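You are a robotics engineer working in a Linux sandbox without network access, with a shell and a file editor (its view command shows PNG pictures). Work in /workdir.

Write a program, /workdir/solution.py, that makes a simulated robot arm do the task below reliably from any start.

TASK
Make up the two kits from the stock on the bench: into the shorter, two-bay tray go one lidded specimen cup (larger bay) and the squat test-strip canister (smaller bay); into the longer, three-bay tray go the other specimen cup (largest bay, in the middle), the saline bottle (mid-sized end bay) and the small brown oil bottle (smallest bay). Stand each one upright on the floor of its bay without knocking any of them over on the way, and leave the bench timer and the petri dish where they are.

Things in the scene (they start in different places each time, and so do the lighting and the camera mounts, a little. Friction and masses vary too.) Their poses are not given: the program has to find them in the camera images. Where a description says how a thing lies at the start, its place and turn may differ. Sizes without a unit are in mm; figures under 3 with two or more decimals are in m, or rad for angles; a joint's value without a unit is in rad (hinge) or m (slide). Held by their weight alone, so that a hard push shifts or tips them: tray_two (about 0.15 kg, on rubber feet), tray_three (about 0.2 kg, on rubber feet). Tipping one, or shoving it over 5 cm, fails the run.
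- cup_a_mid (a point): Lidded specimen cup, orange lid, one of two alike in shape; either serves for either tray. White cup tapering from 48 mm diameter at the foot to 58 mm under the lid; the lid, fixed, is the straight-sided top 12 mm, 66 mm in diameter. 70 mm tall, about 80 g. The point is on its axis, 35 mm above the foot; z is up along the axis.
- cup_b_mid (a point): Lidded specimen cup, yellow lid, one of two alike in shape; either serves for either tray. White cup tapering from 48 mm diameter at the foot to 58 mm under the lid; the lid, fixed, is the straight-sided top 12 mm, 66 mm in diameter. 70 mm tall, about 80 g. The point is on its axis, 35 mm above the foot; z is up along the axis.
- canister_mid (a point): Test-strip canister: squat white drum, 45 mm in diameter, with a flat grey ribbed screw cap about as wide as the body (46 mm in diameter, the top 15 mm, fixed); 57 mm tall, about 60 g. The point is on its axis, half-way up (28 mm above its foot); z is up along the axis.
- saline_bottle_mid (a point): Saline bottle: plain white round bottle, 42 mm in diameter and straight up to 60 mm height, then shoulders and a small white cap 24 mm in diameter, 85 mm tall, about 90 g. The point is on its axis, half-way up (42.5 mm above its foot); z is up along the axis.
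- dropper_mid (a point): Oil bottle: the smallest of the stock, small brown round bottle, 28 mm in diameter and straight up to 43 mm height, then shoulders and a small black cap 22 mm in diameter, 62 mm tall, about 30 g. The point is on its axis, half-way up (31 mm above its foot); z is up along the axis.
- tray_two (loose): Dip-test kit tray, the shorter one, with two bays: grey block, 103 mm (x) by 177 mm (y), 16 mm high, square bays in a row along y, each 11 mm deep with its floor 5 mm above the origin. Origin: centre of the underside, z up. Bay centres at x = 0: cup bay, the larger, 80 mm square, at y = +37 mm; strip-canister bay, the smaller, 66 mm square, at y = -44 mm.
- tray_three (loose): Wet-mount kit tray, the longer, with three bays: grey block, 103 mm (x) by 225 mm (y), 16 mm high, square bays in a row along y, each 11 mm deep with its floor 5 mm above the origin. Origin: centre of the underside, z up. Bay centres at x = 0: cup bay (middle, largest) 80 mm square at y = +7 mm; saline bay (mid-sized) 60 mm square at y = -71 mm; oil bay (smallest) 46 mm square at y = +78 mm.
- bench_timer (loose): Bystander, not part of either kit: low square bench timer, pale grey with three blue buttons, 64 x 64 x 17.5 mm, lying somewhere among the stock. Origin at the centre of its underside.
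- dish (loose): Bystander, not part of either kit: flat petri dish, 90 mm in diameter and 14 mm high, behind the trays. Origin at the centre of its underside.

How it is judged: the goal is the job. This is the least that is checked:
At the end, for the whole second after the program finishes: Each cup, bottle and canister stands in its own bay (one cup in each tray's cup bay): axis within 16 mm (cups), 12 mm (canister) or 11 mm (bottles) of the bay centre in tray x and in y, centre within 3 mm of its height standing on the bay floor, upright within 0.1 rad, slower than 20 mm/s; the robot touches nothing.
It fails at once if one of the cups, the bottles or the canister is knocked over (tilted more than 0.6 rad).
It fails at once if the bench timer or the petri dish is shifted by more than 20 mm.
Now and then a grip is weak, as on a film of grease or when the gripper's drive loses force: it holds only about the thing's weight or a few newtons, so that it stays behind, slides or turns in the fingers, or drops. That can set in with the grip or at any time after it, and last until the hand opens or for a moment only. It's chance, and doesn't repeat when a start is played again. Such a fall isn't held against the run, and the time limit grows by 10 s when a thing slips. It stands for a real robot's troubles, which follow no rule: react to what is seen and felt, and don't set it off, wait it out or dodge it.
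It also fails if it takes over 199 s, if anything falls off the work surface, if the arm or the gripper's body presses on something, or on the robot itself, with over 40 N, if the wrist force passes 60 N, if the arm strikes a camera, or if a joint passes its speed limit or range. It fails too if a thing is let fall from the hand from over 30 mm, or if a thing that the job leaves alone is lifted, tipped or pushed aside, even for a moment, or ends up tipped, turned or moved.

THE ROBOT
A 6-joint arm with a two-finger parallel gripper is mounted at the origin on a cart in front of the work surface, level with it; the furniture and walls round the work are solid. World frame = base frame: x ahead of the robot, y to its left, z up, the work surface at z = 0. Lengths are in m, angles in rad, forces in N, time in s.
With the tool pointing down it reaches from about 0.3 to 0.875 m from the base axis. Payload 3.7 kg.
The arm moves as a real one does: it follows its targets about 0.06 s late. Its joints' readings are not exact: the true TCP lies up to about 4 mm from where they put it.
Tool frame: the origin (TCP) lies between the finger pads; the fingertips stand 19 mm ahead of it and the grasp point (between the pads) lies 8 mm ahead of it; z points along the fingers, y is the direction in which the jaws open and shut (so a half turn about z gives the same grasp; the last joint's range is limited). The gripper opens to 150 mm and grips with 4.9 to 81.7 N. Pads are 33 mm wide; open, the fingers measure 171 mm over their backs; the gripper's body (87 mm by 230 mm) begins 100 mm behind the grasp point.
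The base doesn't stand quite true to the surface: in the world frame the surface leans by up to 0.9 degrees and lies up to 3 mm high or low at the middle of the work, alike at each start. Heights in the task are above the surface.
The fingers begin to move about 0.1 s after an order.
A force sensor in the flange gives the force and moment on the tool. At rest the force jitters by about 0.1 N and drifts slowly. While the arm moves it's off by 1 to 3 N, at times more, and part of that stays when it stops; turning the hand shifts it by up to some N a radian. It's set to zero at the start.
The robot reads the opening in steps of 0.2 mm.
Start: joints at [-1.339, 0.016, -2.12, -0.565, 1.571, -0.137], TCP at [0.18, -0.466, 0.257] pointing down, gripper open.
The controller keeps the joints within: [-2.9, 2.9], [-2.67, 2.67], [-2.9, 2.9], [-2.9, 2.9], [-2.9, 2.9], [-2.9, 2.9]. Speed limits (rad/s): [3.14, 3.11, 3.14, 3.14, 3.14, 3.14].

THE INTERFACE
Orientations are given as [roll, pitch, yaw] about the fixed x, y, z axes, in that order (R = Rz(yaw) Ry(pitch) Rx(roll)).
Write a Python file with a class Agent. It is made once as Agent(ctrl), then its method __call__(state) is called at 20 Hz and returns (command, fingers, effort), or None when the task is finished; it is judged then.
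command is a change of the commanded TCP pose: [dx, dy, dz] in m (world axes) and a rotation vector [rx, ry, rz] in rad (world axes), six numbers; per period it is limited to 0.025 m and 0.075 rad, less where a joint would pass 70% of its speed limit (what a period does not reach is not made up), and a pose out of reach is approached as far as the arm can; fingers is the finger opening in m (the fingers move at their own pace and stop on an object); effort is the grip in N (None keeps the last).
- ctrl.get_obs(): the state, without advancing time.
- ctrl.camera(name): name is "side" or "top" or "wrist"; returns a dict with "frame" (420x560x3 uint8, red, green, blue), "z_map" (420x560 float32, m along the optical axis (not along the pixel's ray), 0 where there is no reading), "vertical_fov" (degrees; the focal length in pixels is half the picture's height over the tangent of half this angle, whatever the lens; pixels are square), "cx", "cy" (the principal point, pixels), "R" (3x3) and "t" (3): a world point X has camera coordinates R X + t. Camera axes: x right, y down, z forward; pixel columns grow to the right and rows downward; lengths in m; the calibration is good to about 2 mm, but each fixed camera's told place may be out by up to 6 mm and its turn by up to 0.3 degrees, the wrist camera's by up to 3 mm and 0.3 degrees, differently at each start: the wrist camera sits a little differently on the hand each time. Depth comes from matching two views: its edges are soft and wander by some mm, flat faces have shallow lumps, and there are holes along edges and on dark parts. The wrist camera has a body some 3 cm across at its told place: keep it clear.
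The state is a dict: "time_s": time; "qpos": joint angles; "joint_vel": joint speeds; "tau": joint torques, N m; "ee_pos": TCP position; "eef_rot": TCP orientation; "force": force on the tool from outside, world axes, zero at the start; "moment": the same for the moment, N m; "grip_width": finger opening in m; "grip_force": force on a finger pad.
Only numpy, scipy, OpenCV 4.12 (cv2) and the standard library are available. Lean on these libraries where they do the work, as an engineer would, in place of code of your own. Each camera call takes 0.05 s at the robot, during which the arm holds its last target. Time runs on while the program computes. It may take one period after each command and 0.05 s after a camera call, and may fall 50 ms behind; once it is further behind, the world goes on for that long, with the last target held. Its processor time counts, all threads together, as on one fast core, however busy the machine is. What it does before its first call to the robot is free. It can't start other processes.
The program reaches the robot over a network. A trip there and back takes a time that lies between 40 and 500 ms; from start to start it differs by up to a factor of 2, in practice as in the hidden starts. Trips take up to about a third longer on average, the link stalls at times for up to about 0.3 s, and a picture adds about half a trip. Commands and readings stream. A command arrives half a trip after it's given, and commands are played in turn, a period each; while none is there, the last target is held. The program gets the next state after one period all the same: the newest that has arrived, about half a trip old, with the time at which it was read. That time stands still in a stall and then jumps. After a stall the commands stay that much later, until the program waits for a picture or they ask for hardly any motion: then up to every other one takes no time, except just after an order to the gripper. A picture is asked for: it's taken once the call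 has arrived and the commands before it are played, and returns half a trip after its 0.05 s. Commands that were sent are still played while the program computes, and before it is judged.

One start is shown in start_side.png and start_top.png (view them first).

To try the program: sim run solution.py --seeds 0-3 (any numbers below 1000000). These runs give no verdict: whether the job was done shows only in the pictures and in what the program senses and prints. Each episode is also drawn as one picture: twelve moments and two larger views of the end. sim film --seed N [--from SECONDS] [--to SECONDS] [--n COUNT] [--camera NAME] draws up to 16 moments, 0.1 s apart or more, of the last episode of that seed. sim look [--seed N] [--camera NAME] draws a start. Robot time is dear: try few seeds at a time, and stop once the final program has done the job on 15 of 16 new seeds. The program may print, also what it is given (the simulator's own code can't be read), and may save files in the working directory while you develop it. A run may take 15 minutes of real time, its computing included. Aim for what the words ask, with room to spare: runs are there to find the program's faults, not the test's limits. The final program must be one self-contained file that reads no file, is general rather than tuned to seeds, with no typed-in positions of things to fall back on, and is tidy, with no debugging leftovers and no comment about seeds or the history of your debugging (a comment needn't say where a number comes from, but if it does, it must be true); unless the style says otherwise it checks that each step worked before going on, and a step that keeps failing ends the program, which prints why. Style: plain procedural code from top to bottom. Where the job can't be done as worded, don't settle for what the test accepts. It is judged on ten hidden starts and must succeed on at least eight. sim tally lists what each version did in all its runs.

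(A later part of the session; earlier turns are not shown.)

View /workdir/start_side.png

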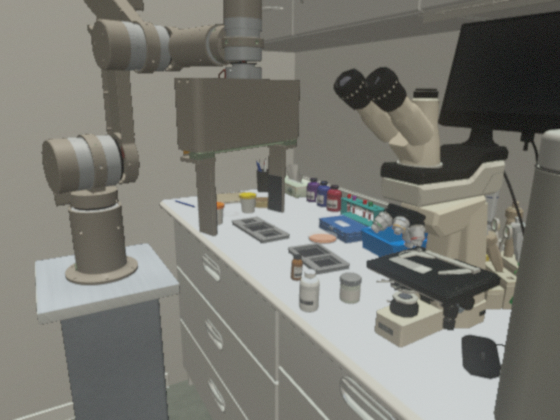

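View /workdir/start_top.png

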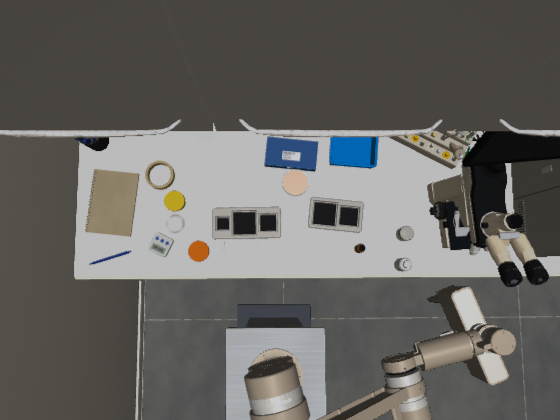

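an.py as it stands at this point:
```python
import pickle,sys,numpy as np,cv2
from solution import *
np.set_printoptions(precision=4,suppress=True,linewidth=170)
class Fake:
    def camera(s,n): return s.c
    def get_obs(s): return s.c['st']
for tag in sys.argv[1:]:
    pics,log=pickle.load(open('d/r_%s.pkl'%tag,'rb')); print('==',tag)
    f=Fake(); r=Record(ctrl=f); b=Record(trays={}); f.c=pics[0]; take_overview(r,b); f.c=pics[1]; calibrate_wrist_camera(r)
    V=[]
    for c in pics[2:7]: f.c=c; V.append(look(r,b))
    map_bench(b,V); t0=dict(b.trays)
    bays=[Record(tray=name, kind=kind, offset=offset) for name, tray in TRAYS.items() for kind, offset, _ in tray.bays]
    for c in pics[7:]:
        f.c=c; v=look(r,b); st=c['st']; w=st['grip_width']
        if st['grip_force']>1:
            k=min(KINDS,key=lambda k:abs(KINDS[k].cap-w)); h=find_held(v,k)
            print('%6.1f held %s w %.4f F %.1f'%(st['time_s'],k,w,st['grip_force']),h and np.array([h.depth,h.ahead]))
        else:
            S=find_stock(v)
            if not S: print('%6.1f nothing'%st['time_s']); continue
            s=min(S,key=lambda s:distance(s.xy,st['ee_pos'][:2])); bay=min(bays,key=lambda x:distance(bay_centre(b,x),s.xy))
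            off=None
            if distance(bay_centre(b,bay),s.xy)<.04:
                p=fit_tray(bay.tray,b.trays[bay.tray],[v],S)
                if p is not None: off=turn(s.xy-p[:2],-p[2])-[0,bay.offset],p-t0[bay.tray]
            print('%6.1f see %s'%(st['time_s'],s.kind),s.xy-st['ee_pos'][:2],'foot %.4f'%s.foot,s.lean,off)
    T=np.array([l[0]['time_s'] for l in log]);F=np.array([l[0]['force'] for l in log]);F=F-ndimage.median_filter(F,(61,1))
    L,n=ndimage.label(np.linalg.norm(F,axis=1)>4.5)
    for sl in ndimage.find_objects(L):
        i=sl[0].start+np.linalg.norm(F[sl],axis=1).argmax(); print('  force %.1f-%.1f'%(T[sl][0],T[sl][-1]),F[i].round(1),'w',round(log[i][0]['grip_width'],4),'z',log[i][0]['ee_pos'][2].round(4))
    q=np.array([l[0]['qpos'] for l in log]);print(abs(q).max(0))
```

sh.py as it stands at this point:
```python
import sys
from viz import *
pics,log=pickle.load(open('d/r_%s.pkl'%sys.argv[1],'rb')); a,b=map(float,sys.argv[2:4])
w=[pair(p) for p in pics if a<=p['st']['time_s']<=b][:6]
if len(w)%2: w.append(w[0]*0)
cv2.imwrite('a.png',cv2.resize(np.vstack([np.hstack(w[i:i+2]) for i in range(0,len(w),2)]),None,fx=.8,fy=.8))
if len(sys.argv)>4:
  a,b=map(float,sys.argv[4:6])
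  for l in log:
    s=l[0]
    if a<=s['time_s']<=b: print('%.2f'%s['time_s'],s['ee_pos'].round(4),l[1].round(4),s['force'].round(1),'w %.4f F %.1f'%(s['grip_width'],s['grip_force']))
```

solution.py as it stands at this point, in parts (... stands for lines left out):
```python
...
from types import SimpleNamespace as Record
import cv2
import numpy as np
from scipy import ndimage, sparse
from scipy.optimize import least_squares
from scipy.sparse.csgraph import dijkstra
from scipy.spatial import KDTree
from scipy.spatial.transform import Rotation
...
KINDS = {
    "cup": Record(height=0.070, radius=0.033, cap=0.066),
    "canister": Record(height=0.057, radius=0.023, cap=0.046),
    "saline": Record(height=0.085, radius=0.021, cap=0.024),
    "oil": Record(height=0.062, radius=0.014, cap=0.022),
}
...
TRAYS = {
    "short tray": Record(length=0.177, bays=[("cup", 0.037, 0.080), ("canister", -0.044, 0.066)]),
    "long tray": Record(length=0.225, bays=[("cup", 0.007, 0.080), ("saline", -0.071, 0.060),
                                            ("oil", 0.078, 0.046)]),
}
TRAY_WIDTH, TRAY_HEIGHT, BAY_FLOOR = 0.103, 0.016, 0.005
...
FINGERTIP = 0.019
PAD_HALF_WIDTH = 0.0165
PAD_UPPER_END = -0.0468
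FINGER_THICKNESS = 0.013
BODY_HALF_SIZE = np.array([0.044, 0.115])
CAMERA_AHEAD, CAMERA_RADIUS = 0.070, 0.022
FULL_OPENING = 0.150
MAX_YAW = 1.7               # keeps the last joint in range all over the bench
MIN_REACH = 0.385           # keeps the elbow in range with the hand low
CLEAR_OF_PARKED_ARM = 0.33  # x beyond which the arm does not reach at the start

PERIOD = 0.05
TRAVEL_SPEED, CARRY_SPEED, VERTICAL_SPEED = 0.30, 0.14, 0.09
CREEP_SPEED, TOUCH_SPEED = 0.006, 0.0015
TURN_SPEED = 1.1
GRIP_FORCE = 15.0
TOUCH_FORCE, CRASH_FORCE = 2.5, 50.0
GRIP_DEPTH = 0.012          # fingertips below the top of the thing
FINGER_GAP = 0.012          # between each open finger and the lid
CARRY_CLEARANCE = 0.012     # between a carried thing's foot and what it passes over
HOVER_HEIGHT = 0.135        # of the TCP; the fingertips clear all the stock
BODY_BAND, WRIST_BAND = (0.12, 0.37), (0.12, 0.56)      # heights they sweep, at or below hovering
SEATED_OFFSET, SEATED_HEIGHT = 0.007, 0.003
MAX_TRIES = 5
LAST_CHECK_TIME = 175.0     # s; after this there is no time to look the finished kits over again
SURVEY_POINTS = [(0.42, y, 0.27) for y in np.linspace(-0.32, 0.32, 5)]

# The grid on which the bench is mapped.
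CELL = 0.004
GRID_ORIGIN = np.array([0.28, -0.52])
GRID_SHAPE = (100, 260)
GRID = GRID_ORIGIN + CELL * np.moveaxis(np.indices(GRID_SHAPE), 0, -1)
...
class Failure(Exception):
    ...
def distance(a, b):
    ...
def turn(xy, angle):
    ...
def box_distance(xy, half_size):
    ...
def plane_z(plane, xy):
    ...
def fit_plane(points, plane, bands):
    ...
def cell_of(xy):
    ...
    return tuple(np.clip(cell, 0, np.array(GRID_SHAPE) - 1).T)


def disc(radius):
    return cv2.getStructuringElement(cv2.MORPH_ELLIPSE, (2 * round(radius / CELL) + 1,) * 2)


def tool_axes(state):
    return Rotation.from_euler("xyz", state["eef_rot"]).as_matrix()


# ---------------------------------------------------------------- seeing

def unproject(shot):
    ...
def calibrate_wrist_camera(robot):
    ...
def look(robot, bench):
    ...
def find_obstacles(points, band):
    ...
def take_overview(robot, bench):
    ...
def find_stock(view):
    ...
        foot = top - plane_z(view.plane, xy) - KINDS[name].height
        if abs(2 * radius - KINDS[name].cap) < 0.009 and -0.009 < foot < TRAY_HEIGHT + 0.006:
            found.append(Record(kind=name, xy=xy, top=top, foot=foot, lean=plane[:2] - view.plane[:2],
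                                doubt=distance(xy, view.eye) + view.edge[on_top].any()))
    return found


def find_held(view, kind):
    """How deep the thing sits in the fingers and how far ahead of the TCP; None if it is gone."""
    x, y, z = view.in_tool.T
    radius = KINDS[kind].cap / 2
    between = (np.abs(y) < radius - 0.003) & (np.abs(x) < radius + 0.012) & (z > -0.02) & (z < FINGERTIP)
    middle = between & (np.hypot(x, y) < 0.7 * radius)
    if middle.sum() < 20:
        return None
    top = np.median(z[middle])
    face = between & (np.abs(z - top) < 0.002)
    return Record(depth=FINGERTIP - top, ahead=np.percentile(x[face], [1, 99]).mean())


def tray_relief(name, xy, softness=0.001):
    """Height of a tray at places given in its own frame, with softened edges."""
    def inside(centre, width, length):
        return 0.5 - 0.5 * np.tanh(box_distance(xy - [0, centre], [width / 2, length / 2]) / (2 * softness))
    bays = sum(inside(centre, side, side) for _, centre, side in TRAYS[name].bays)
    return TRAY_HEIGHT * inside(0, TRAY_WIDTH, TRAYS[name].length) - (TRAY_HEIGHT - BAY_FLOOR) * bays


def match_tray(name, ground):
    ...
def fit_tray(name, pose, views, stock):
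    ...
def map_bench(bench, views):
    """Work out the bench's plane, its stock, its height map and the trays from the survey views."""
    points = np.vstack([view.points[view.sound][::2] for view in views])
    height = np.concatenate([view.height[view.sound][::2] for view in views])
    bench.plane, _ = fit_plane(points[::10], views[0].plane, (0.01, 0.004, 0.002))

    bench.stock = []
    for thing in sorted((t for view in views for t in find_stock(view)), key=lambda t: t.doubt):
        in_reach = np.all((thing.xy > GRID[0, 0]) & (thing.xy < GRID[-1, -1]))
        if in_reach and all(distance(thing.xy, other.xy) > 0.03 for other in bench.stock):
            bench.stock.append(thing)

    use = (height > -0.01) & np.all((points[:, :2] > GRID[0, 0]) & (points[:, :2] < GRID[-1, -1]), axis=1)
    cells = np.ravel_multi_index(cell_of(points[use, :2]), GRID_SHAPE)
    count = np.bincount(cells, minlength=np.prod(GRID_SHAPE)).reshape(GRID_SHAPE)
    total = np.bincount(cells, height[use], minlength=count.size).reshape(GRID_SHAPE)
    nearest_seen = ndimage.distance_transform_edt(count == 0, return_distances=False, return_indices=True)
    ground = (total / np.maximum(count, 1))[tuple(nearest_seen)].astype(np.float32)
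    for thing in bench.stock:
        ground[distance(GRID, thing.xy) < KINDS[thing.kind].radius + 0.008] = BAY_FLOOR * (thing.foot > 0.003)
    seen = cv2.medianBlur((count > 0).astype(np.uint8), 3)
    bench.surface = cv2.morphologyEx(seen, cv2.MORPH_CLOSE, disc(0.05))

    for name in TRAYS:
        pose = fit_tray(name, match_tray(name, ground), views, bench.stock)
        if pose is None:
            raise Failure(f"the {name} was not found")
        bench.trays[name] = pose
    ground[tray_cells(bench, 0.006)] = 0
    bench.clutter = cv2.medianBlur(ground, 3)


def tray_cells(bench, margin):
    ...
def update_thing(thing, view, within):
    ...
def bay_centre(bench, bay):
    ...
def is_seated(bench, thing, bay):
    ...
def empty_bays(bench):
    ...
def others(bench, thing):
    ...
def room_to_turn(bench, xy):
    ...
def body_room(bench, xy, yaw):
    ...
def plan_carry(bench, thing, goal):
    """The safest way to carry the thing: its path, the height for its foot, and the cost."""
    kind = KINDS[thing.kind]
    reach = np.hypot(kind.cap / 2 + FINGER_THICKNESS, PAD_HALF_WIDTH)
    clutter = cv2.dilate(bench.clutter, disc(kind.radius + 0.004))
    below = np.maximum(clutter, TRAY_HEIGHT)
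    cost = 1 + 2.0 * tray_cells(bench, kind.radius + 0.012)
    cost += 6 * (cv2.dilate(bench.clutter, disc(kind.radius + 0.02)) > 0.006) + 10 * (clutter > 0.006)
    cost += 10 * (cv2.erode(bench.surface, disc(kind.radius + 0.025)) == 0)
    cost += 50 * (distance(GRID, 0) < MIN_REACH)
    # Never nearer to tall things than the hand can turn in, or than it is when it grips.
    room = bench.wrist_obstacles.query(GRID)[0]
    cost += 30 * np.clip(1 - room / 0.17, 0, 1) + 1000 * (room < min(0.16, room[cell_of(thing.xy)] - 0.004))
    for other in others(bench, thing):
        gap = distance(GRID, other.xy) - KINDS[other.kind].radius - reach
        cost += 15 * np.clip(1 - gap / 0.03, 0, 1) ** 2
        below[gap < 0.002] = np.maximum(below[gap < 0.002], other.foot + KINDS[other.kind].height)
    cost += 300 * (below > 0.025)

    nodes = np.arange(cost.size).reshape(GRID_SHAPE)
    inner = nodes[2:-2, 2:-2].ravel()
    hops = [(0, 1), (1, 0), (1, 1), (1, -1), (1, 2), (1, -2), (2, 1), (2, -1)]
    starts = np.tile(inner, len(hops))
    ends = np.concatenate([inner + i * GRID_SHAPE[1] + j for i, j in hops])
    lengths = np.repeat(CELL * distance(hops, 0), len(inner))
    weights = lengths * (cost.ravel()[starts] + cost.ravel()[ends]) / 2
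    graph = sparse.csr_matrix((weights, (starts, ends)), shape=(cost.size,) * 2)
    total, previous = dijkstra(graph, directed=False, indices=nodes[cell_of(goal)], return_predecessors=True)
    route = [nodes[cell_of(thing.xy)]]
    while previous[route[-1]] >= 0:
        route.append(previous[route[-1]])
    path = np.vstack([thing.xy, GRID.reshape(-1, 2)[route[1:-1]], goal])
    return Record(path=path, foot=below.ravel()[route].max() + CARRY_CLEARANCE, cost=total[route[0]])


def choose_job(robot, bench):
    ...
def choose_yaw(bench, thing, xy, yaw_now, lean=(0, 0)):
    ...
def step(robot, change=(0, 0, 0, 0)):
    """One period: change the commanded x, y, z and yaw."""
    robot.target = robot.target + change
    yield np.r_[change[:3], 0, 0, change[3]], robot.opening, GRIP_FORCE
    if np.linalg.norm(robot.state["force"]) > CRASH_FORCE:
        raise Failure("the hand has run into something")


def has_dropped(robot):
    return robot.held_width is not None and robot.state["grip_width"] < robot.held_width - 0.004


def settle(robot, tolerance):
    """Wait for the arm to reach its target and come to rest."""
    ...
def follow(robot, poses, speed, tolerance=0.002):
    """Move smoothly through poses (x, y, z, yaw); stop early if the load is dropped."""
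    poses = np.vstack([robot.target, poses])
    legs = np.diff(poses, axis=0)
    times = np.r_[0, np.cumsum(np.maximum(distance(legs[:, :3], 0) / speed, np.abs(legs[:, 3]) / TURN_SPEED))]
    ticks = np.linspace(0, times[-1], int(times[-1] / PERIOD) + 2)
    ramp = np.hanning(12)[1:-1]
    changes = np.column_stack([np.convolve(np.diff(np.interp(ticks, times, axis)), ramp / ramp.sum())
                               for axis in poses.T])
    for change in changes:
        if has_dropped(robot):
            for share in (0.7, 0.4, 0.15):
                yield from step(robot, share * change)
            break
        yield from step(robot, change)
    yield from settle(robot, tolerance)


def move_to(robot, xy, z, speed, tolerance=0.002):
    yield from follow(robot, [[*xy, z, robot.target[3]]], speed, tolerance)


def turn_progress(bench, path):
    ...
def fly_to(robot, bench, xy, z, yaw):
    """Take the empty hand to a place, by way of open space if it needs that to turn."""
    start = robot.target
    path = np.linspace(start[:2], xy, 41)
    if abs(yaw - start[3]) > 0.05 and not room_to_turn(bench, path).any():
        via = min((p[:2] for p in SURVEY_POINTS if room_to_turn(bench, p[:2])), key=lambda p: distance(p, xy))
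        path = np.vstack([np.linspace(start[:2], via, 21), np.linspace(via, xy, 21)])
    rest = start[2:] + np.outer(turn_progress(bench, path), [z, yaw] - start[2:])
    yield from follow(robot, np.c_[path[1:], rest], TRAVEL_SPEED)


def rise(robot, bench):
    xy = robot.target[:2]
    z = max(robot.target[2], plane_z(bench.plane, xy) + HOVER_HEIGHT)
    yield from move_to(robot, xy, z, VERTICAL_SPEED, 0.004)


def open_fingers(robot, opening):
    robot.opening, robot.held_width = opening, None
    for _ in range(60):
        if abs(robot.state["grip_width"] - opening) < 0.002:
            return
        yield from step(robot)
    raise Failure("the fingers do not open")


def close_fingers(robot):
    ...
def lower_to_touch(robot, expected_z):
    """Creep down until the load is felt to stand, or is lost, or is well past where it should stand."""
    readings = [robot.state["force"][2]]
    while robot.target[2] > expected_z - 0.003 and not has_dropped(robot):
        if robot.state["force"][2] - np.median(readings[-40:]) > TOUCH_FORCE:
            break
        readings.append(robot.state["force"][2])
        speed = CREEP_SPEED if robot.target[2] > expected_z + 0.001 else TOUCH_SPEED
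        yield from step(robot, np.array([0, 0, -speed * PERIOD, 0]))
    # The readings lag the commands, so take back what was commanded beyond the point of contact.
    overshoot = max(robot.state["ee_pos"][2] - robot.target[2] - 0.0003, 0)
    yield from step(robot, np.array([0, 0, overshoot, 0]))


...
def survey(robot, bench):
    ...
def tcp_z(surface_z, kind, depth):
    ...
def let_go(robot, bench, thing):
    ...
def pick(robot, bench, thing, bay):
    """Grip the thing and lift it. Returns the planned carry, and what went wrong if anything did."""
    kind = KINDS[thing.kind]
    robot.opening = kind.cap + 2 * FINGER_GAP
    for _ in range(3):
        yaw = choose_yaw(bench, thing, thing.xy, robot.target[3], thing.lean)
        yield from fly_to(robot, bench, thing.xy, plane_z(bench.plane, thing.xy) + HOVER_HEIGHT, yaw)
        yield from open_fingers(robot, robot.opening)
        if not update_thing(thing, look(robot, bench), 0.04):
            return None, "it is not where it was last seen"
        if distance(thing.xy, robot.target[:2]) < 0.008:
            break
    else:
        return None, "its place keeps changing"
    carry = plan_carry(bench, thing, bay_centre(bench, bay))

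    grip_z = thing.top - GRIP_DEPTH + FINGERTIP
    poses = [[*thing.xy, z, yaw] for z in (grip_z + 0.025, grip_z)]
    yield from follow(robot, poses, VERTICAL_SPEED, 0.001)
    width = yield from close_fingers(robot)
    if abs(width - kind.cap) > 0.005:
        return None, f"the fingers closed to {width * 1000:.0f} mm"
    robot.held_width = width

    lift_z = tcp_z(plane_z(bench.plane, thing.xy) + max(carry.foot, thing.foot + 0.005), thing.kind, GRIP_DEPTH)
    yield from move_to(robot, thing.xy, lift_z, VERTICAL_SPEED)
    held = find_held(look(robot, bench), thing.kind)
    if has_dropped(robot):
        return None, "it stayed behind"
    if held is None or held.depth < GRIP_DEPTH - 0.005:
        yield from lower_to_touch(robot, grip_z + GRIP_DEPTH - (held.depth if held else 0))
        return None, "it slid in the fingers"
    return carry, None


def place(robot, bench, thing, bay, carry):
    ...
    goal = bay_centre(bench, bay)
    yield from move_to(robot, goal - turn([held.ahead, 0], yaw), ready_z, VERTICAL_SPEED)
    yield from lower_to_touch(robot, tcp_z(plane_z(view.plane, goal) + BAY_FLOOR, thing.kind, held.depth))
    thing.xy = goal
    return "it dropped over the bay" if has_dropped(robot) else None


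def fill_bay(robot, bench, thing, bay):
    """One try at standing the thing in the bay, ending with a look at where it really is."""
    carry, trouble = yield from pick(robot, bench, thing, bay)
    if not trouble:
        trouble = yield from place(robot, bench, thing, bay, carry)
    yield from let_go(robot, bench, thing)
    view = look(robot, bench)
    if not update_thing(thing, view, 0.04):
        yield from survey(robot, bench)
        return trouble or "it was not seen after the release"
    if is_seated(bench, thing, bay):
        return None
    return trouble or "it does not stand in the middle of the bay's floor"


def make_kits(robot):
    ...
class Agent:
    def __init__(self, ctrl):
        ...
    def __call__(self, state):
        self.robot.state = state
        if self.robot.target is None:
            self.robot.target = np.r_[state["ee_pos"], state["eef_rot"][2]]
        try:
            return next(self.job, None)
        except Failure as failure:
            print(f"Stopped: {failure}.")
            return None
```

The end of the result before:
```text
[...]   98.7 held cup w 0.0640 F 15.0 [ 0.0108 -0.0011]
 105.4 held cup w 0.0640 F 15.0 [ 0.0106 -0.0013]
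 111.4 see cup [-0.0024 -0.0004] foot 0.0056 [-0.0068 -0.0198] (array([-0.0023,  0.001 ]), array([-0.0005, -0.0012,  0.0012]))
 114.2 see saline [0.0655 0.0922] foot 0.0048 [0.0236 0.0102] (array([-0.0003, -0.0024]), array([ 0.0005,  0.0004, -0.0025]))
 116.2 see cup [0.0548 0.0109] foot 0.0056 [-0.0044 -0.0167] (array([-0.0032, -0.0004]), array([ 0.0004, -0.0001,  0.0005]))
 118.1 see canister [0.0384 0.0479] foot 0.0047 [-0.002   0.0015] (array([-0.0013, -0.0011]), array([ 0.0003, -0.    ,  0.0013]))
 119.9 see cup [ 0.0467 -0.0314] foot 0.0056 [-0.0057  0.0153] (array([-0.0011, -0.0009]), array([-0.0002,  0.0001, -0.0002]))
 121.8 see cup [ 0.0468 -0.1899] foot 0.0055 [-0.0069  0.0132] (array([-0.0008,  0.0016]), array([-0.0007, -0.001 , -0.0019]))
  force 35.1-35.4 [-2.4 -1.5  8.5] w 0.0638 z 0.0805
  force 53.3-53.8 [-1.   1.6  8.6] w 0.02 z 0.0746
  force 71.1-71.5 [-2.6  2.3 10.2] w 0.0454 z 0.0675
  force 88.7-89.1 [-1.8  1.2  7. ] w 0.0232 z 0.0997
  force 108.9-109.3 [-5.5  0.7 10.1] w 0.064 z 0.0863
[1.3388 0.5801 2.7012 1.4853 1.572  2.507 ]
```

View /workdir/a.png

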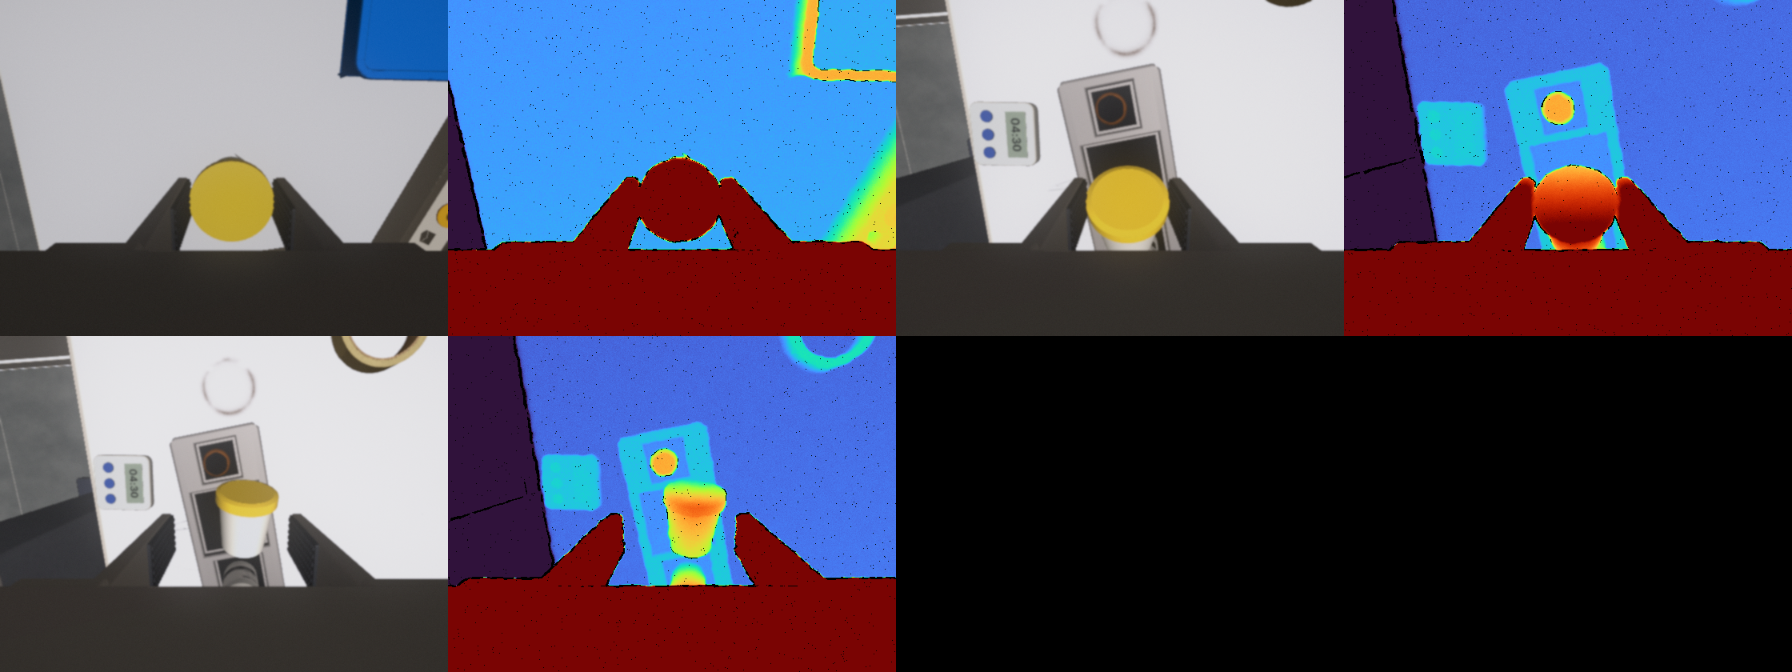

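```bash
cd /workdir; python3 sh.py 43989 86 102 86.3 93.8 | awk 'NR%2==0'; sim film --seed 9 --from 88 --to 95.5 --n 16 --camera wrist; sim tally
```

```text
86.40 [ 0.5546 -0.4196  0.1115] [ 0.5536 -0.4178  0.1109  1.5   ] [-6.6  3.2 -1.4] w 0.0642 F 15.0
86.50 [ 0.5547 -0.4196  0.1115] [ 0.5509 -0.4128  0.1108  1.5   ] [-6.4  3.2 -1.4] w 0.0642 F 15.0
86.60 [ 0.5545 -0.4194  0.1113] [ 0.5459 -0.4036  0.1106  1.5   ] [-6.1  3.1 -0.8] w 0.0642 F 15.0
86.67 [ 0.5536 -0.4181  0.1103] [ 0.5398 -0.3917  0.1104  1.5   ] [-6.4  3.2 -1.3] w 0.0642 F 15.0
86.80 [ 0.5497 -0.4113  0.1097] [ 0.5336 -0.3792  0.1102  1.5   ] [-5.5  3.2 -1.3] w 0.0642 F 15.0
86.89 [ 0.5448 -0.4019  0.1098] [ 0.5277 -0.3666  0.11    1.5   ] [-6.4  3.2 -1.6] w 0.0642 F 15.0
86.96 [ 0.5406 -0.3938  0.1098] [ 0.5235 -0.3538  0.1098  1.5   ] [-6.3  3.9 -0.8] w 0.0642 F 15.0
87.09 [ 0.5321 -0.3768  0.1096] [ 0.5228 -0.3411  0.1096  1.5   ] [-7.   3.5 -0.7] w 0.0642 F 15.0
87.21 [ 0.5293 -0.3709  0.1096] [ 0.5262 -0.3285  0.1095  1.5   ] [-6.4  2.7 -0.9] w 0.0642 F 15.0
87.31 [ 0.5278 -0.3658  0.1107] [ 0.5319 -0.3161  0.1093  1.5   ] [-6.5  2.6 -0.1] w 0.0642 F 15.0
87.40 [ 0.5231 -0.3529  0.1096] [ 0.5383 -0.3037  0.1092  1.5   ] [-7.5  3.7 -0.1] w 0.0642 F 15.0
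87.50 [ 0.5228 -0.3394  0.1095] [ 0.5451 -0.2916  0.109   1.5   ] [-6.9  3.9 -0.8] w 0.0642 F 15.0
87.61 [ 0.5276 -0.3257  0.1098] [ 0.5531 -0.2804  0.1089  1.5   ] [-7.7  3.  -0.7] w 0.0642 F 15.0
87.70 [ 0.5335 -0.3142  0.1097] [ 0.5622 -0.27    0.1088  1.5   ] [-7.   2.7 -1.1] w 0.0642 F 15.0
87.81 [ 0.5405 -0.3006  0.1094] [ 0.572  -0.26    0.1087  1.5   ] [-6.7  3.6 -2.4] w 0.0642 F 15.0
87.90 [ 0.5466 -0.2894  0.1094] [ 0.5819 -0.2501  0.1086  1.5   ] [-7.   3.6 -1.8] w 0.0642 F 15.0
88.00 [ 0.5548 -0.2784  0.1101] [ 0.5917 -0.2403  0.1085  1.5   ] [-7.6  2.9 -0.6] w 0.0642 F 15.0
88.11 [ 0.5651 -0.2674  0.1099] [ 0.6016 -0.2304  0.1084  1.5   ] [-7.2  2.6 -1.3] w 0.0642 F 15.0
88.20 [ 0.5741 -0.2584  0.1095] [ 0.6115 -0.2205  0.1083  1.5   ] [-7.1  3.4 -2.2] w 0.0642 F 15.0
88.28 [ 0.5823 -0.2502  0.1091] [ 0.6213 -0.2107  0.1082  1.5   ] [-6.6  3.7 -0.7] w 0.0642 F 15.0
88.41 [ 0.5945 -0.2378  0.1087] [ 0.6312 -0.2008  0.1081  1.5   ] [-6.5  2.9 -0.7] w 0.0642 F 15.0
88.50 [ 0.6035 -0.2288  0.1086] [ 0.6411 -0.1909  0.108   1.5   ] [-7.   3.3 -1.1] w 0.0642 F 15.0
88.58 [ 0.6117 -0.2205  0.1085] [ 0.6509 -0.181   0.1079  1.5   ] [-7.1  3.6 -0.8] w 0.0642 F 15.0
88.67 [ 0.6208 -0.2115  0.1084] [ 0.6599 -0.171   0.1078  1.5   ] [-8.   3.4 -1.8] w 0.0642 F 15.0
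88.76 [ 0.629  -0.2032  0.1083] [ 0.666  -0.1603  0.1077  1.5   ] [-7.   3.6 -0.6] w 0.0642 F 15.0
88.88 [ 0.6413 -0.1909  0.1082] [ 0.6688 -0.1484  0.1075  1.5   ] [-5.5  3.4 -0.8] w 0.0642 F 15.0
89.00 [ 0.6528 -0.1793  0.1081] [ 0.6691 -0.1357  0.1074  1.5   ] [-6.7  2.7 -1. ] w 0.0642 F 15.0
89.10 [ 0.6611 -0.1692  0.1076] [ 0.6686 -0.1224  0.1072  1.5   ] [-10.7   3.2   0. ] w 0.0642 F 15.0
89.17 [ 0.6653 -0.162   0.1074] [ 0.6682 -0.1088  0.107   1.5   ] [-6.   0.8 -1.2] w 0.0642 F 15.0
89.29 [ 0.6695 -0.148   0.1076] [ 0.668  -0.0949  0.1068  1.5   ] [-7.  -0.1  1. ] w 0.0642 F 15.0
89.41 [ 0.6692 -0.1329  0.1069] [ 0.668  -0.0809  0.1066  1.5   ] [-6.   0.5 -0.4] w 0.0640 F 15.0
89.49 [ 0.6683 -0.1215  0.1067] [ 0.6682 -0.067   0.1064  1.5   ] [-6.9  1.   0.1] w 0.0640 F 15.0
89.60 [ 0.6678 -0.1064  0.1067] [ 0.6687 -0.0533  0.1062  1.5   ] [-6.   1.7  0.1] w 0.0640 F 15.0
89.70 [ 0.6679 -0.0922  0.1069] [ 0.6692 -0.0401  0.106   1.5   ] [-7.8  2.8  0.5] w 0.0640 F 15.0
89.81 [ 0.6681 -0.077   0.1068] [ 0.6691 -0.0272  0.1058  1.5   ] [-6.5  2.6 -0.5] w 0.0640 F 15.0
89.91 [ 0.6683 -0.0631  0.1065] [ 0.6672 -0.0146  0.1056  1.5   ] [-7.3  2.8  0.3] w 0.0640 F 15.0
90.00 [ 0.6687 -0.0507  0.1063] [ 0.664  -0.0018  0.1054  1.5   ] [-6.7  3.5 -0.6] w 0.0640 F 15.0
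90.07 [ 0.6692 -0.0419  0.1062] [0.6607 0.0113 0.1052 1.5   ] [-6.7  2.6 -0.9] w 0.0640 F 15.0
90.21 [ 0.669  -0.0238  0.1059] [0.6573 0.0245 0.105  1.5   ] [-6.5  2.5  0.2] w 0.0640 F 15.0
90.30 [ 0.6669 -0.0122  0.1056] [0.6528 0.0374 0.1048 1.5   ] [-6.4  1.8  0.6] w 0.0640 F 15.0
90.40 [6.631e-01 6.000e-04 1.052e-01] [0.647  0.05   0.1046 1.5   ] [-6.5  3.1 -0.6] w 0.0640 F 15.0
90.47 [0.6607 0.0094 0.1051] [0.6408 0.0625 0.1044 1.5   ] [-6.4  3.4 -0.3] w 0.0640 F 15.0
90.59 [0.6568 0.0258 0.1051] [0.6345 0.075  0.1042 1.5   ] [-6.4  2.2 -0.6] w 0.0640 F 15.0
90.70 [0.6519 0.0397 0.105 ] [0.6283 0.0875 0.104  1.5   ] [-5.5  1.6 -0.8] w 0.0640 F 15.0
90.80 [0.6458 0.0523 0.1047] [0.622  0.0999 0.1038 1.5   ] [-7.2  2.4 -2. ] w 0.0640 F 15.0
90.90 [0.6395 0.0647 0.1045] [0.6158 0.1124 0.1036 1.5   ] [-6.6  2.7 -1.7] w 0.0640 F 15.0
90.98 [0.6343 0.075  0.1045] [0.6095 0.1249 0.1034 1.5   ] [-7.2  3.4 -1.4] w 0.0640 F 15.0
91.10 [0.6271 0.0896 0.1042] [0.6033 0.1374 0.1032 1.5   ] [-7.   2.3 -1.1] w 0.0640 F 15.0
91.17 [0.6224 0.099  0.1041] [0.5971 0.1499 0.103  1.5   ] [-6.7  2.3 -1.1] w 0.0640 F 15.0
91.28 [0.6162 0.1115 0.1038] [0.5907 0.1623 0.1028 1.5   ] [-6.6  2.5  0.3] w 0.0640 F 15.0
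91.40 [0.6084 0.1271 0.1036] [0.5835 0.1732 0.1026 1.5   ] [-6.7  2.9 -0.9] w 0.0640 F 15.0
91.50 [0.6022 0.1396 0.1034] [0.5741 0.1805 0.1025 1.5   ] [-6.6  3.2 -0.9] w 0.0640 F 15.0
91.61 [0.5954 0.1531 0.1032] [0.562  0.1835 0.1024 1.5   ] [-6.7  3.1 -1. ] w 0.0640 F 15.0
91.69 [0.5901 0.1634 0.103 ] [0.5483 0.184  0.1023 1.5   ] [-6.4  3.6 -1. ] w 0.0640 F 15.0
91.81 [0.5815 0.1757 0.1028] [0.5345 0.1834 0.1023 1.5   ] [-6.   3.7 -1.6] w 0.0640 F 15.0
91.90 [0.5723 0.1817 0.1026] [0.5208 0.1821 0.1023 1.5   ] [-5.8  3.9 -0.3] w 0.0640 F 15.0
92.00 [0.5597 0.184  0.1025] [0.5073 0.1807 0.1022 1.5   ] [-5.7  3.4 -1.3] w 0.0640 F 15.0
92.10 [0.5457 0.184  0.1024] [0.4953 0.1795 0.1022 1.5   ] [-5.9  3.  -1.5] w 0.0640 F 15.0
92.21 [0.5307 0.183  0.1024] [0.4872 0.1787 0.1022 1.5   ] [-6.8  3.7 -0.1] w 0.0640 F 15.0
92.31 [0.5171 0.1817 0.1025] [0.4839 0.1782 0.1022 1.5   ] [-6.7  4.7 -1.3] w 0.0640 F 15.0
92.37 [0.5093 0.1808 0.1025] [0.4833 0.1781 0.1022 1.5   ] [-6.2  3.4 -1.4] w 0.0640 F 15.0
92.50 [0.493  0.1791 0.1024] [0.4833 0.1781 0.1022 1.5   ] [-7.   3.8 -0.3] w 0.0640 F 15.0
92.59 [0.486  0.1784 0.1024] [0.4833 0.1781 0.1022 1.5   ] [-6.9  3.5 -0.6] w 0.0640 F 15.0
92.70 [0.4834 0.1781 0.1025] [0.4833 0.1781 0.1021 1.5   ] [-6.   3.3 -1.2] w 0.0640 F 15.0
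92.81 [0.4834 0.1781 0.1026] [0.4833 0.1781 0.1013 1.5   ] [-5.9  3.3 -1.2] w 0.0640 F 15.0
92.89 [0.4834 0.1781 0.1026] [0.4833 0.1781 0.0993 1.5   ] [-6.2  3.1 -1.4] w 0.0640 F 15.0
93.01 [0.4835 0.1781 0.1027] [0.4833 0.1781 0.0969 1.5   ] [-5.9  3.3 -1.2] w 0.0640 F 15.0
93.10 [0.484  0.1782 0.1024] [0.4833 0.1781 0.0954 1.5   ] [-6.4  3.7 -0.9] w 0.0640 F 15.0
93.20 [0.4842 0.1783 0.1003] [0.4833 0.1781 0.0952 1.5   ] [-6.8  3.8 -0.8] w 0.0640 F 15.0
93.31 [0.4835 0.1781 0.0969] [0.4833 0.1781 0.0952 1.5   ] [-6.9  3.3 -0.5] w 0.0640 F 15.0
93.40 [0.4831 0.178  0.0951] [0.4833 0.1781 0.0952 1.5   ] [-6.8  3.4 -0.7] w 0.0640 F 15.0
93.79 [0.4832 0.178  0.095 ] [0.4834 0.179  0.0952 1.5   ] [-6.8  3.5 -0.4] w 0.0640 F 15.0
picture: /workdir/pics/part_0_9.png
version 1, probe0.py: 3 runs, on seeds 0-2; peak wrist force 0 N, highest fall 0 mm, largest shift of a thing to be left alone 0 mm
version 2, probe1.py: 1 runs, on seeds 3; peak wrist force 1 N, highest fall 0 mm, largest shift of a thing to be left alone 0 mm
version 3, probe2.py: 3 runs, on seeds 4-6; peak wrist force 39 N, highest fall 0 mm, largest shift of a thing to be left alone 0 mm
version 4, dev.py: 3 runs, on seeds 3-5; peak wrist force 31 N, highest fall 0 mm, largest shift of a thing to be left alone 0 mm
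version 5, dev.py: 6 runs, on seeds 6-11; peak wrist force 15 N, highest fall 0 mm, largest shift of a thing to be left alone 0 mm
The program as it stands hasn't run.
```

```bash
cd /workdir; python3 sh.py 03908 15 22 16.6 19.2 | awk 'NR%2==0' | cut -c1-6,55-; python3 - <<'E'
s=open('solution.py').read()
def rep(a,b,n=1):
    global s
    assert s.count(a)==n,(a,s.count(a))
    s=s.replace(a,b)
def between(a,b,new):
    global s
    i=s.index(a); j=s.index(b,i); s=s[:i]+new+s[j:]
rep('''    seen = cv2.medianBlur((count > 0).astype(np.uint8), 3)
    bench.surface = cv2.morphologyEx(seen, cv2.MORPH_CLOSE, disc(0.05))
''','''    # How far each cell is from the edge of the bench, or of what was seen of it.
    seen = np.pad(cv2.medianBlur((count > 0).astype(np.uint8), 3), 20)
    seen = cv2.morphologyEx(seen, cv2.MORPH_CLOSE, disc(0.04))
    bench.inland = CELL * ndimage.distance_transform_edt(seen)[20:-20, 20:-20]
''')
rep('''    cost += 10 * (cv2.erode(bench.surface, disc(kind.radius + 0.025)) == 0)
''','''    cost += 10 * (bench.inland < kind.radius + 0.025) + 1000 * (bench.inland < kind.radius + 0.004)
''')
between("def find_held","def tray_relief",'''def find_held(view, kind):
    """The held thing's top centre in the tool frame and its tilt between the pads; None if it is gone."""
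    x, y, z = view.in_tool.T
    radius = KINDS[kind].cap / 2
    between = (np.abs(y) < radius - 0.003) & (np.abs(x) < radius + 0.012) & (np.abs(z - 0.01) < 0.035)
    middle = between & (np.hypot(x, y) < 0.6 * radius) & (z < FINGERTIP)
    if middle.sum() < 20:
        return None
    plane, _ = fit_plane(view.in_tool[middle], np.array([0, 0, np.median(z[middle])]), (0.015, 0.003))
    plane, face = fit_plane(view.in_tool[between], plane, (0.0015, 0.0015))
    centre = [np.percentile(face[:, 0], [1, 99]).mean(), 0]
    return Record(top=np.r_[centre, plane_z(plane, centre)], tilt=np.arctan(plane[0]))


''')
rep('''def tool_axes(state):''','''def attitude(yaw, pitch):
    """The hand pointing down, turned by yaw and then pitched about the line of its jaws."""
    return Rotation.from_euler("ZXY", [yaw, np.pi, pitch])


def tool_axes(state):''')
between("def step(","def has_dropped",'''def step(robot, change=(0, 0, 0, 0, 0)):
    """One period: change the commanded x, y, z, yaw and pitch."""
    before, robot.target = robot.target, robot.target + change
    rotation = attitude(*robot.target[3:]) * attitude(*before[3:]).inv()
    yield np.r_[change[:3], rotation.as_rotvec()], robot.opening, GRIP_FORCE
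    if np.linalg.norm(robot.state["force"]) > CRASH_FORCE:
        raise Failure("the hand has run into something")


''')
between('''    """Move smoothly through poses''',"    ticks =",'''    """Move smoothly through poses, given as far as they change; stop early if the load is dropped."""
    poses = np.vstack([robot.target] + [np.r_[pose, robot.target[len(pose):]] for pose in poses])
    legs = np.abs(np.diff(poses, axis=0))
    times = np.max([distance(legs[:, :3], 0) / speed, legs[:, 3] / TURN_SPEED, legs[:, 4] / PITCH_SPEED], axis=0)
    times = np.r_[0, np.cumsum(times)]
''')
rep("TURN_SPEED = 1.1\n","TURN_SPEED, PITCH_SPEED = 1.1, 0.4\n")
rep("[[*xy, z, robot.target[3]]]","[[*xy, z]]")
rep("rest = start[2:] + np.outer(turn_progress(bench, path), [z, yaw] - start[2:])","rest = start[2:4] + np.outer(turn_progress(bench, path), [z, yaw] - start[2:4])")
between("def rise(","def open_fingers",'''def pitch_to(robot, pitch):
    yield from follow(robot, [[*robot.target[:4], pitch]], VERTICAL_SPEED)


''')
rep("np.array([0, 0, -speed * PERIOD, 0])","(0, 0, -speed * PERIOD, 0, 0)")
rep("np.array([0, 0, overshoot, 0])","(0, 0, overshoot, 0, 0)")
rep('np.r_[state["ee_pos"], state["eef_rot"][2]]','np.r_[state["ee_pos"], state["eef_rot"][2], 0]')
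between("def tcp_z","def pick(",'''def holding_z(foot_z, kind):
    """Height of the TCP when a thing gripped as planned has its foot at foot_z."""
    return foot_z + KINDS[kind].height - GRIP_DEPTH + FINGERTIP


def let_go(robot, bench, thing):
    """Open the fingers, rise clear of the stock and point straight down again."""
    yield from open_fingers(robot, KINDS[thing.kind].cap + 2 * FINGER_GAP)
    xy = robot.target[:2]
    yield from move_to(robot, xy, max(robot.target[2], plane_z(bench.plane, xy) + HOVER_HEIGHT), VERTICAL_SPEED)
    if abs(robot.target[4]) > 0.001:
        yield from pitch_to(robot, 0.0)


''')
rep("poses = [[*thing.xy, z, yaw] for z in (grip_z + 0.025, grip_z)]\n    yield from follow(robot, poses, VERTICAL_SPEED, 0.001)","yield from follow(robot, [[*thing.xy, grip_z + 0.025], [*thing.xy, grip_z]], VERTICAL_SPEED, 0.001)")
between("    lift_z = tcp_z","def fill_bay",'''    lift_z = holding_z(plane_z(bench.plane, thing.xy) + max(carry.foot, thing.foot + 0.005), thing.kind)
    yield from move_to(robot, thing.xy, lift_z, VERTICAL_SPEED)
    held = find_held(look(robot, bench), thing.kind)
    if has_dropped(robot):
        return None, "it stayed behind"
    slide = held.top[2] - (FINGERTIP - GRIP_DEPTH) if held else GRIP_DEPTH
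    if slide > MAX_SLIDE:
        yield from lower_to_touch(robot, grip_z + slide)
        return None, "it slid in the fingers"
    return carry, None


def place(robot, bench, thing, bay, carry):
    """Carry the held thing to its bay and stand it there. Returns what went wrong, if anything."""
    yaw = choose_yaw(bench, thing, bay_centre(bench, bay), robot.target[3])
    heights = holding_z(plane_z(bench.plane, carry.path) + carry.foot, thing.kind)
    yaws = robot.target[3] + (yaw - robot.target[3]) * np.r_[0, turn_progress(bench, carry.path)]
    yield from follow(robot, np.c_[carry.path, heights, yaws], CARRY_SPEED)
    thing.xy = robot.target[:2]
    if has_dropped(robot):
        return "it dropped on the way"

    view = look(robot, bench)
    held = find_held(view, thing.kind)
    if held and abs(held.tilt) > MAX_TILT:
        print(f"The {thing.kind} has turned by {held.tilt:.2f} rad in the fingers; pitching the hand to match.")
        yield from pitch_to(robot, held.tilt)
        view = look(robot, bench)
        held = find_held(view, thing.kind)
    if held is None:
        return "it is no longer in the fingers"
    pose = fit_tray(bay.tray, bench.trays[bay.tray], [view], bench.stock)
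    if pose is not None:
        bench.trays[bay.tray] = pose

    thing.xy = bay_centre(bench, bay)
    top = np.r_[thing.xy, plane_z(view.plane, thing.xy) + BAY_FLOOR + KINDS[thing.kind].height]
    standing = top - attitude(*robot.target[3:]).apply(held.top)
    # Go briskly only as far as fingers that snap shut on losing the thing would stay above its top.
    ready_z = top[2] + FINGERTIP + PAD_HALF_WIDTH * abs(robot.target[4]) + 0.004
    yield from follow(robot, [[*standing[:2], robot.target[2]], [*standing[:2], ready_z]], VERTICAL_SPEED)
    yield from lower_to_touch(robot, standing[2])
    return "it dropped over the bay" if has_dropped(robot) else None


''')
rep("MAX_TRIES = 5\n","MAX_SLIDE, MAX_TILT = 0.005, 0.13       # in the fingers, before it is put right\nMAX_TRIES = 5\n")
open('solution.py','w').write(s)
a=open('an.py').read()
a=a.replace("np.array([h.depth,h.ahead])","np.array([FINGERTIP-h.top[2],h.top[0],h.tilt])")
open('an.py','w').write(a)
E
cat > plan.py <<'E'
import pickle,sys,glob,numpy as np,cv2
from solution import *
class Fake:
    def camera(s,n): return s.c
    def get_obs(s): return s.c['st']
ims=[]
for tag in sys.argv[1:]:
    pics,log=pickle.load(open('d/r_%s.pkl'%tag,'rb'))
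    f=Fake(); r=Record(ctrl=f); b=Record(trays={},bays=[Record(tray=name, kind=kind, offset=offset) for name, tray in TRAYS.items() for kind, offset, _ in tray.bays]); f.c=pics[0]; take_overview(r,b); f.c=pics[1]; calibrate_wrist_camera(r)
    V=[]
    for c in pics[2:7]: f.c=c; V.append(look(r,b))
    map_bench(b,V)
    im=cv2.applyColorMap(np.clip(b.clutter/0.05*255,0,255).astype(np.uint8),cv2.COLORMAP_TURBO); im[b.inland==0]=0; im[tray_cells(b,0)]=128
    im=cv2.resize(im,None,fx=2,fy=2,interpolation=0); px=lambda xy:((np.array(xy)-GRID_ORIGIN)/CELL*2+1)[...,::-1].astype(np.int32)
    o=[]
    for s in b.stock:
        cv2.circle(im,px(s.xy),int(KINDS[s.kind].radius/CELL*2),(255,255,255),1)
        for bay in b.bays:
            if bay.kind==s.kind: c=plan_carry(b,s,bay_centre(b,bay)); cv2.polylines(im,[px(c.path)],False,(0,255,255)); o.append('%.3f/%.1f'%(c.foot,c.cost))
    print(tag,*o); ims.append(im[::-1,::-1])
while len(ims)%3: ims.append(ims[0]*0)
cv2.imwrite('a.png',np.vstack([np.hstack(ims[i:i+3]) for i in range(0,len(ims),3)]))
E
T=$(ls d | grep r_ | cut -c3-7); python3 plan.py $T; python3 an.py $T | grep held | awk '{print $3,$(NF-2),$(NF-1),$NF}' | sort | column -c 200
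```

View /workdir/a.png

```text
16.73 -0.    ] [ 0.9 -3.1  0.6] w 0.0901 F 0.0
16.82 -0.    ] [ 1.  -2.8  0. ] w 0.0901 F 0.0
16.94 -0.    ] [ 1.1 -2.9  0.3] w 0.0901 F 0.0
16.99 -0.    ] [ 1.2 -3.3  0.3] w 0.0901 F 0.0
17.07 -0.    ] [ 1.  -3.   0.2] w 0.0829 F 0.0
17.23 -0.    ] [ 0.9 -2.7 -0.5] w 0.0638 F 14.9
17.32 -0.    ] [ 0.9 -3.2 -0.8] w 0.0638 F 14.9
17.41 -0.    ] [ 1.  -2.7  1.9] w 0.0638 F 15.0
17.52 -0.    ] [ 1.  -2.8  0.6] w 0.0638 F 15.0
17.62 -0.    ] [ 0.9 -3.2  0.5] w 0.0638 F 15.0
17.73 -0.    ] [ 0.8 -2.8  0.8] w 0.0638 F 15.0
17.81 -0.    ] [ 0.9 -3.1  0.8] w 0.0638 F 15.0
17.89 -0.    ] [ 1.  -3.5  0.3] w 0.0636 F 15.0
18.03 -0.    ] [ 1.3 -2.5  0. ] w 0.0634 F 15.0
18.14 -0.    ] [ 0.5 -4.2  2.5] w 0.0616 F 14.0
18.23 -0.    ] [ 1.2 -3.5 -0.8] w 0.0302 F 0.0
18.32 -0.    ] [ 1.1 -2.6 -0. ] w 0.0054 F 0.0
18.41 -0.    ] [ 1.1 -2.2 -0. ] w 0.0009 F 0.0
18.52 -0.    ] [ 1.1 -3.1 -0.6] w 0.0004 F 0.0
19.13 -0.    ] [ 0.7 -3.2 -0.7] w 0.0004 F 0.0
03908 0.028/0.5 0.028/0.9 0.028/0.6 0.028/2.8 0.028/3.5 0.028/0.7 0.028/0.6
14488 0.028/1.2 0.028/0.5 0.028/0.4 0.028/0.6 0.028/0.4 0.028/0.7 0.028/2.3
18560 0.028/0.7 0.028/0.6 0.028/0.6 0.028/1.3 0.028/0.6 0.028/0.8 0.028/0.4
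34177 0.028/0.4 0.028/1.2 0.028/0.2 0.028/0.4 0.028/1.3 0.028/1.1 0.028/0.4
43989 0.028/0.5 0.028/1.3 0.028/0.9 0.028/1.5 0.028/2.2 0.028/5.9 0.028/6.6
45943 0.028/0.4 0.028/0.7 0.028/0.5 0.028/0.5 0.028/0.8 0.028/2.4 0.028/0.6
52475 0.028/0.3 0.028/0.9 0.028/1.6 0.028/1.3 0.028/1.1 0.028/0.7 0.028/0.5
87767 0.028/1.1 0.028/1.2 0.028/0.7 0.082/19.3 0.028/1.2 0.028/0.5 0.028/0.4
88287 0.028/1.2 0.028/0.6 0.028/0.6 0.028/0.3 0.028/0.4 0.028/1.2 0.028/0.8
bash: column: command not found
```

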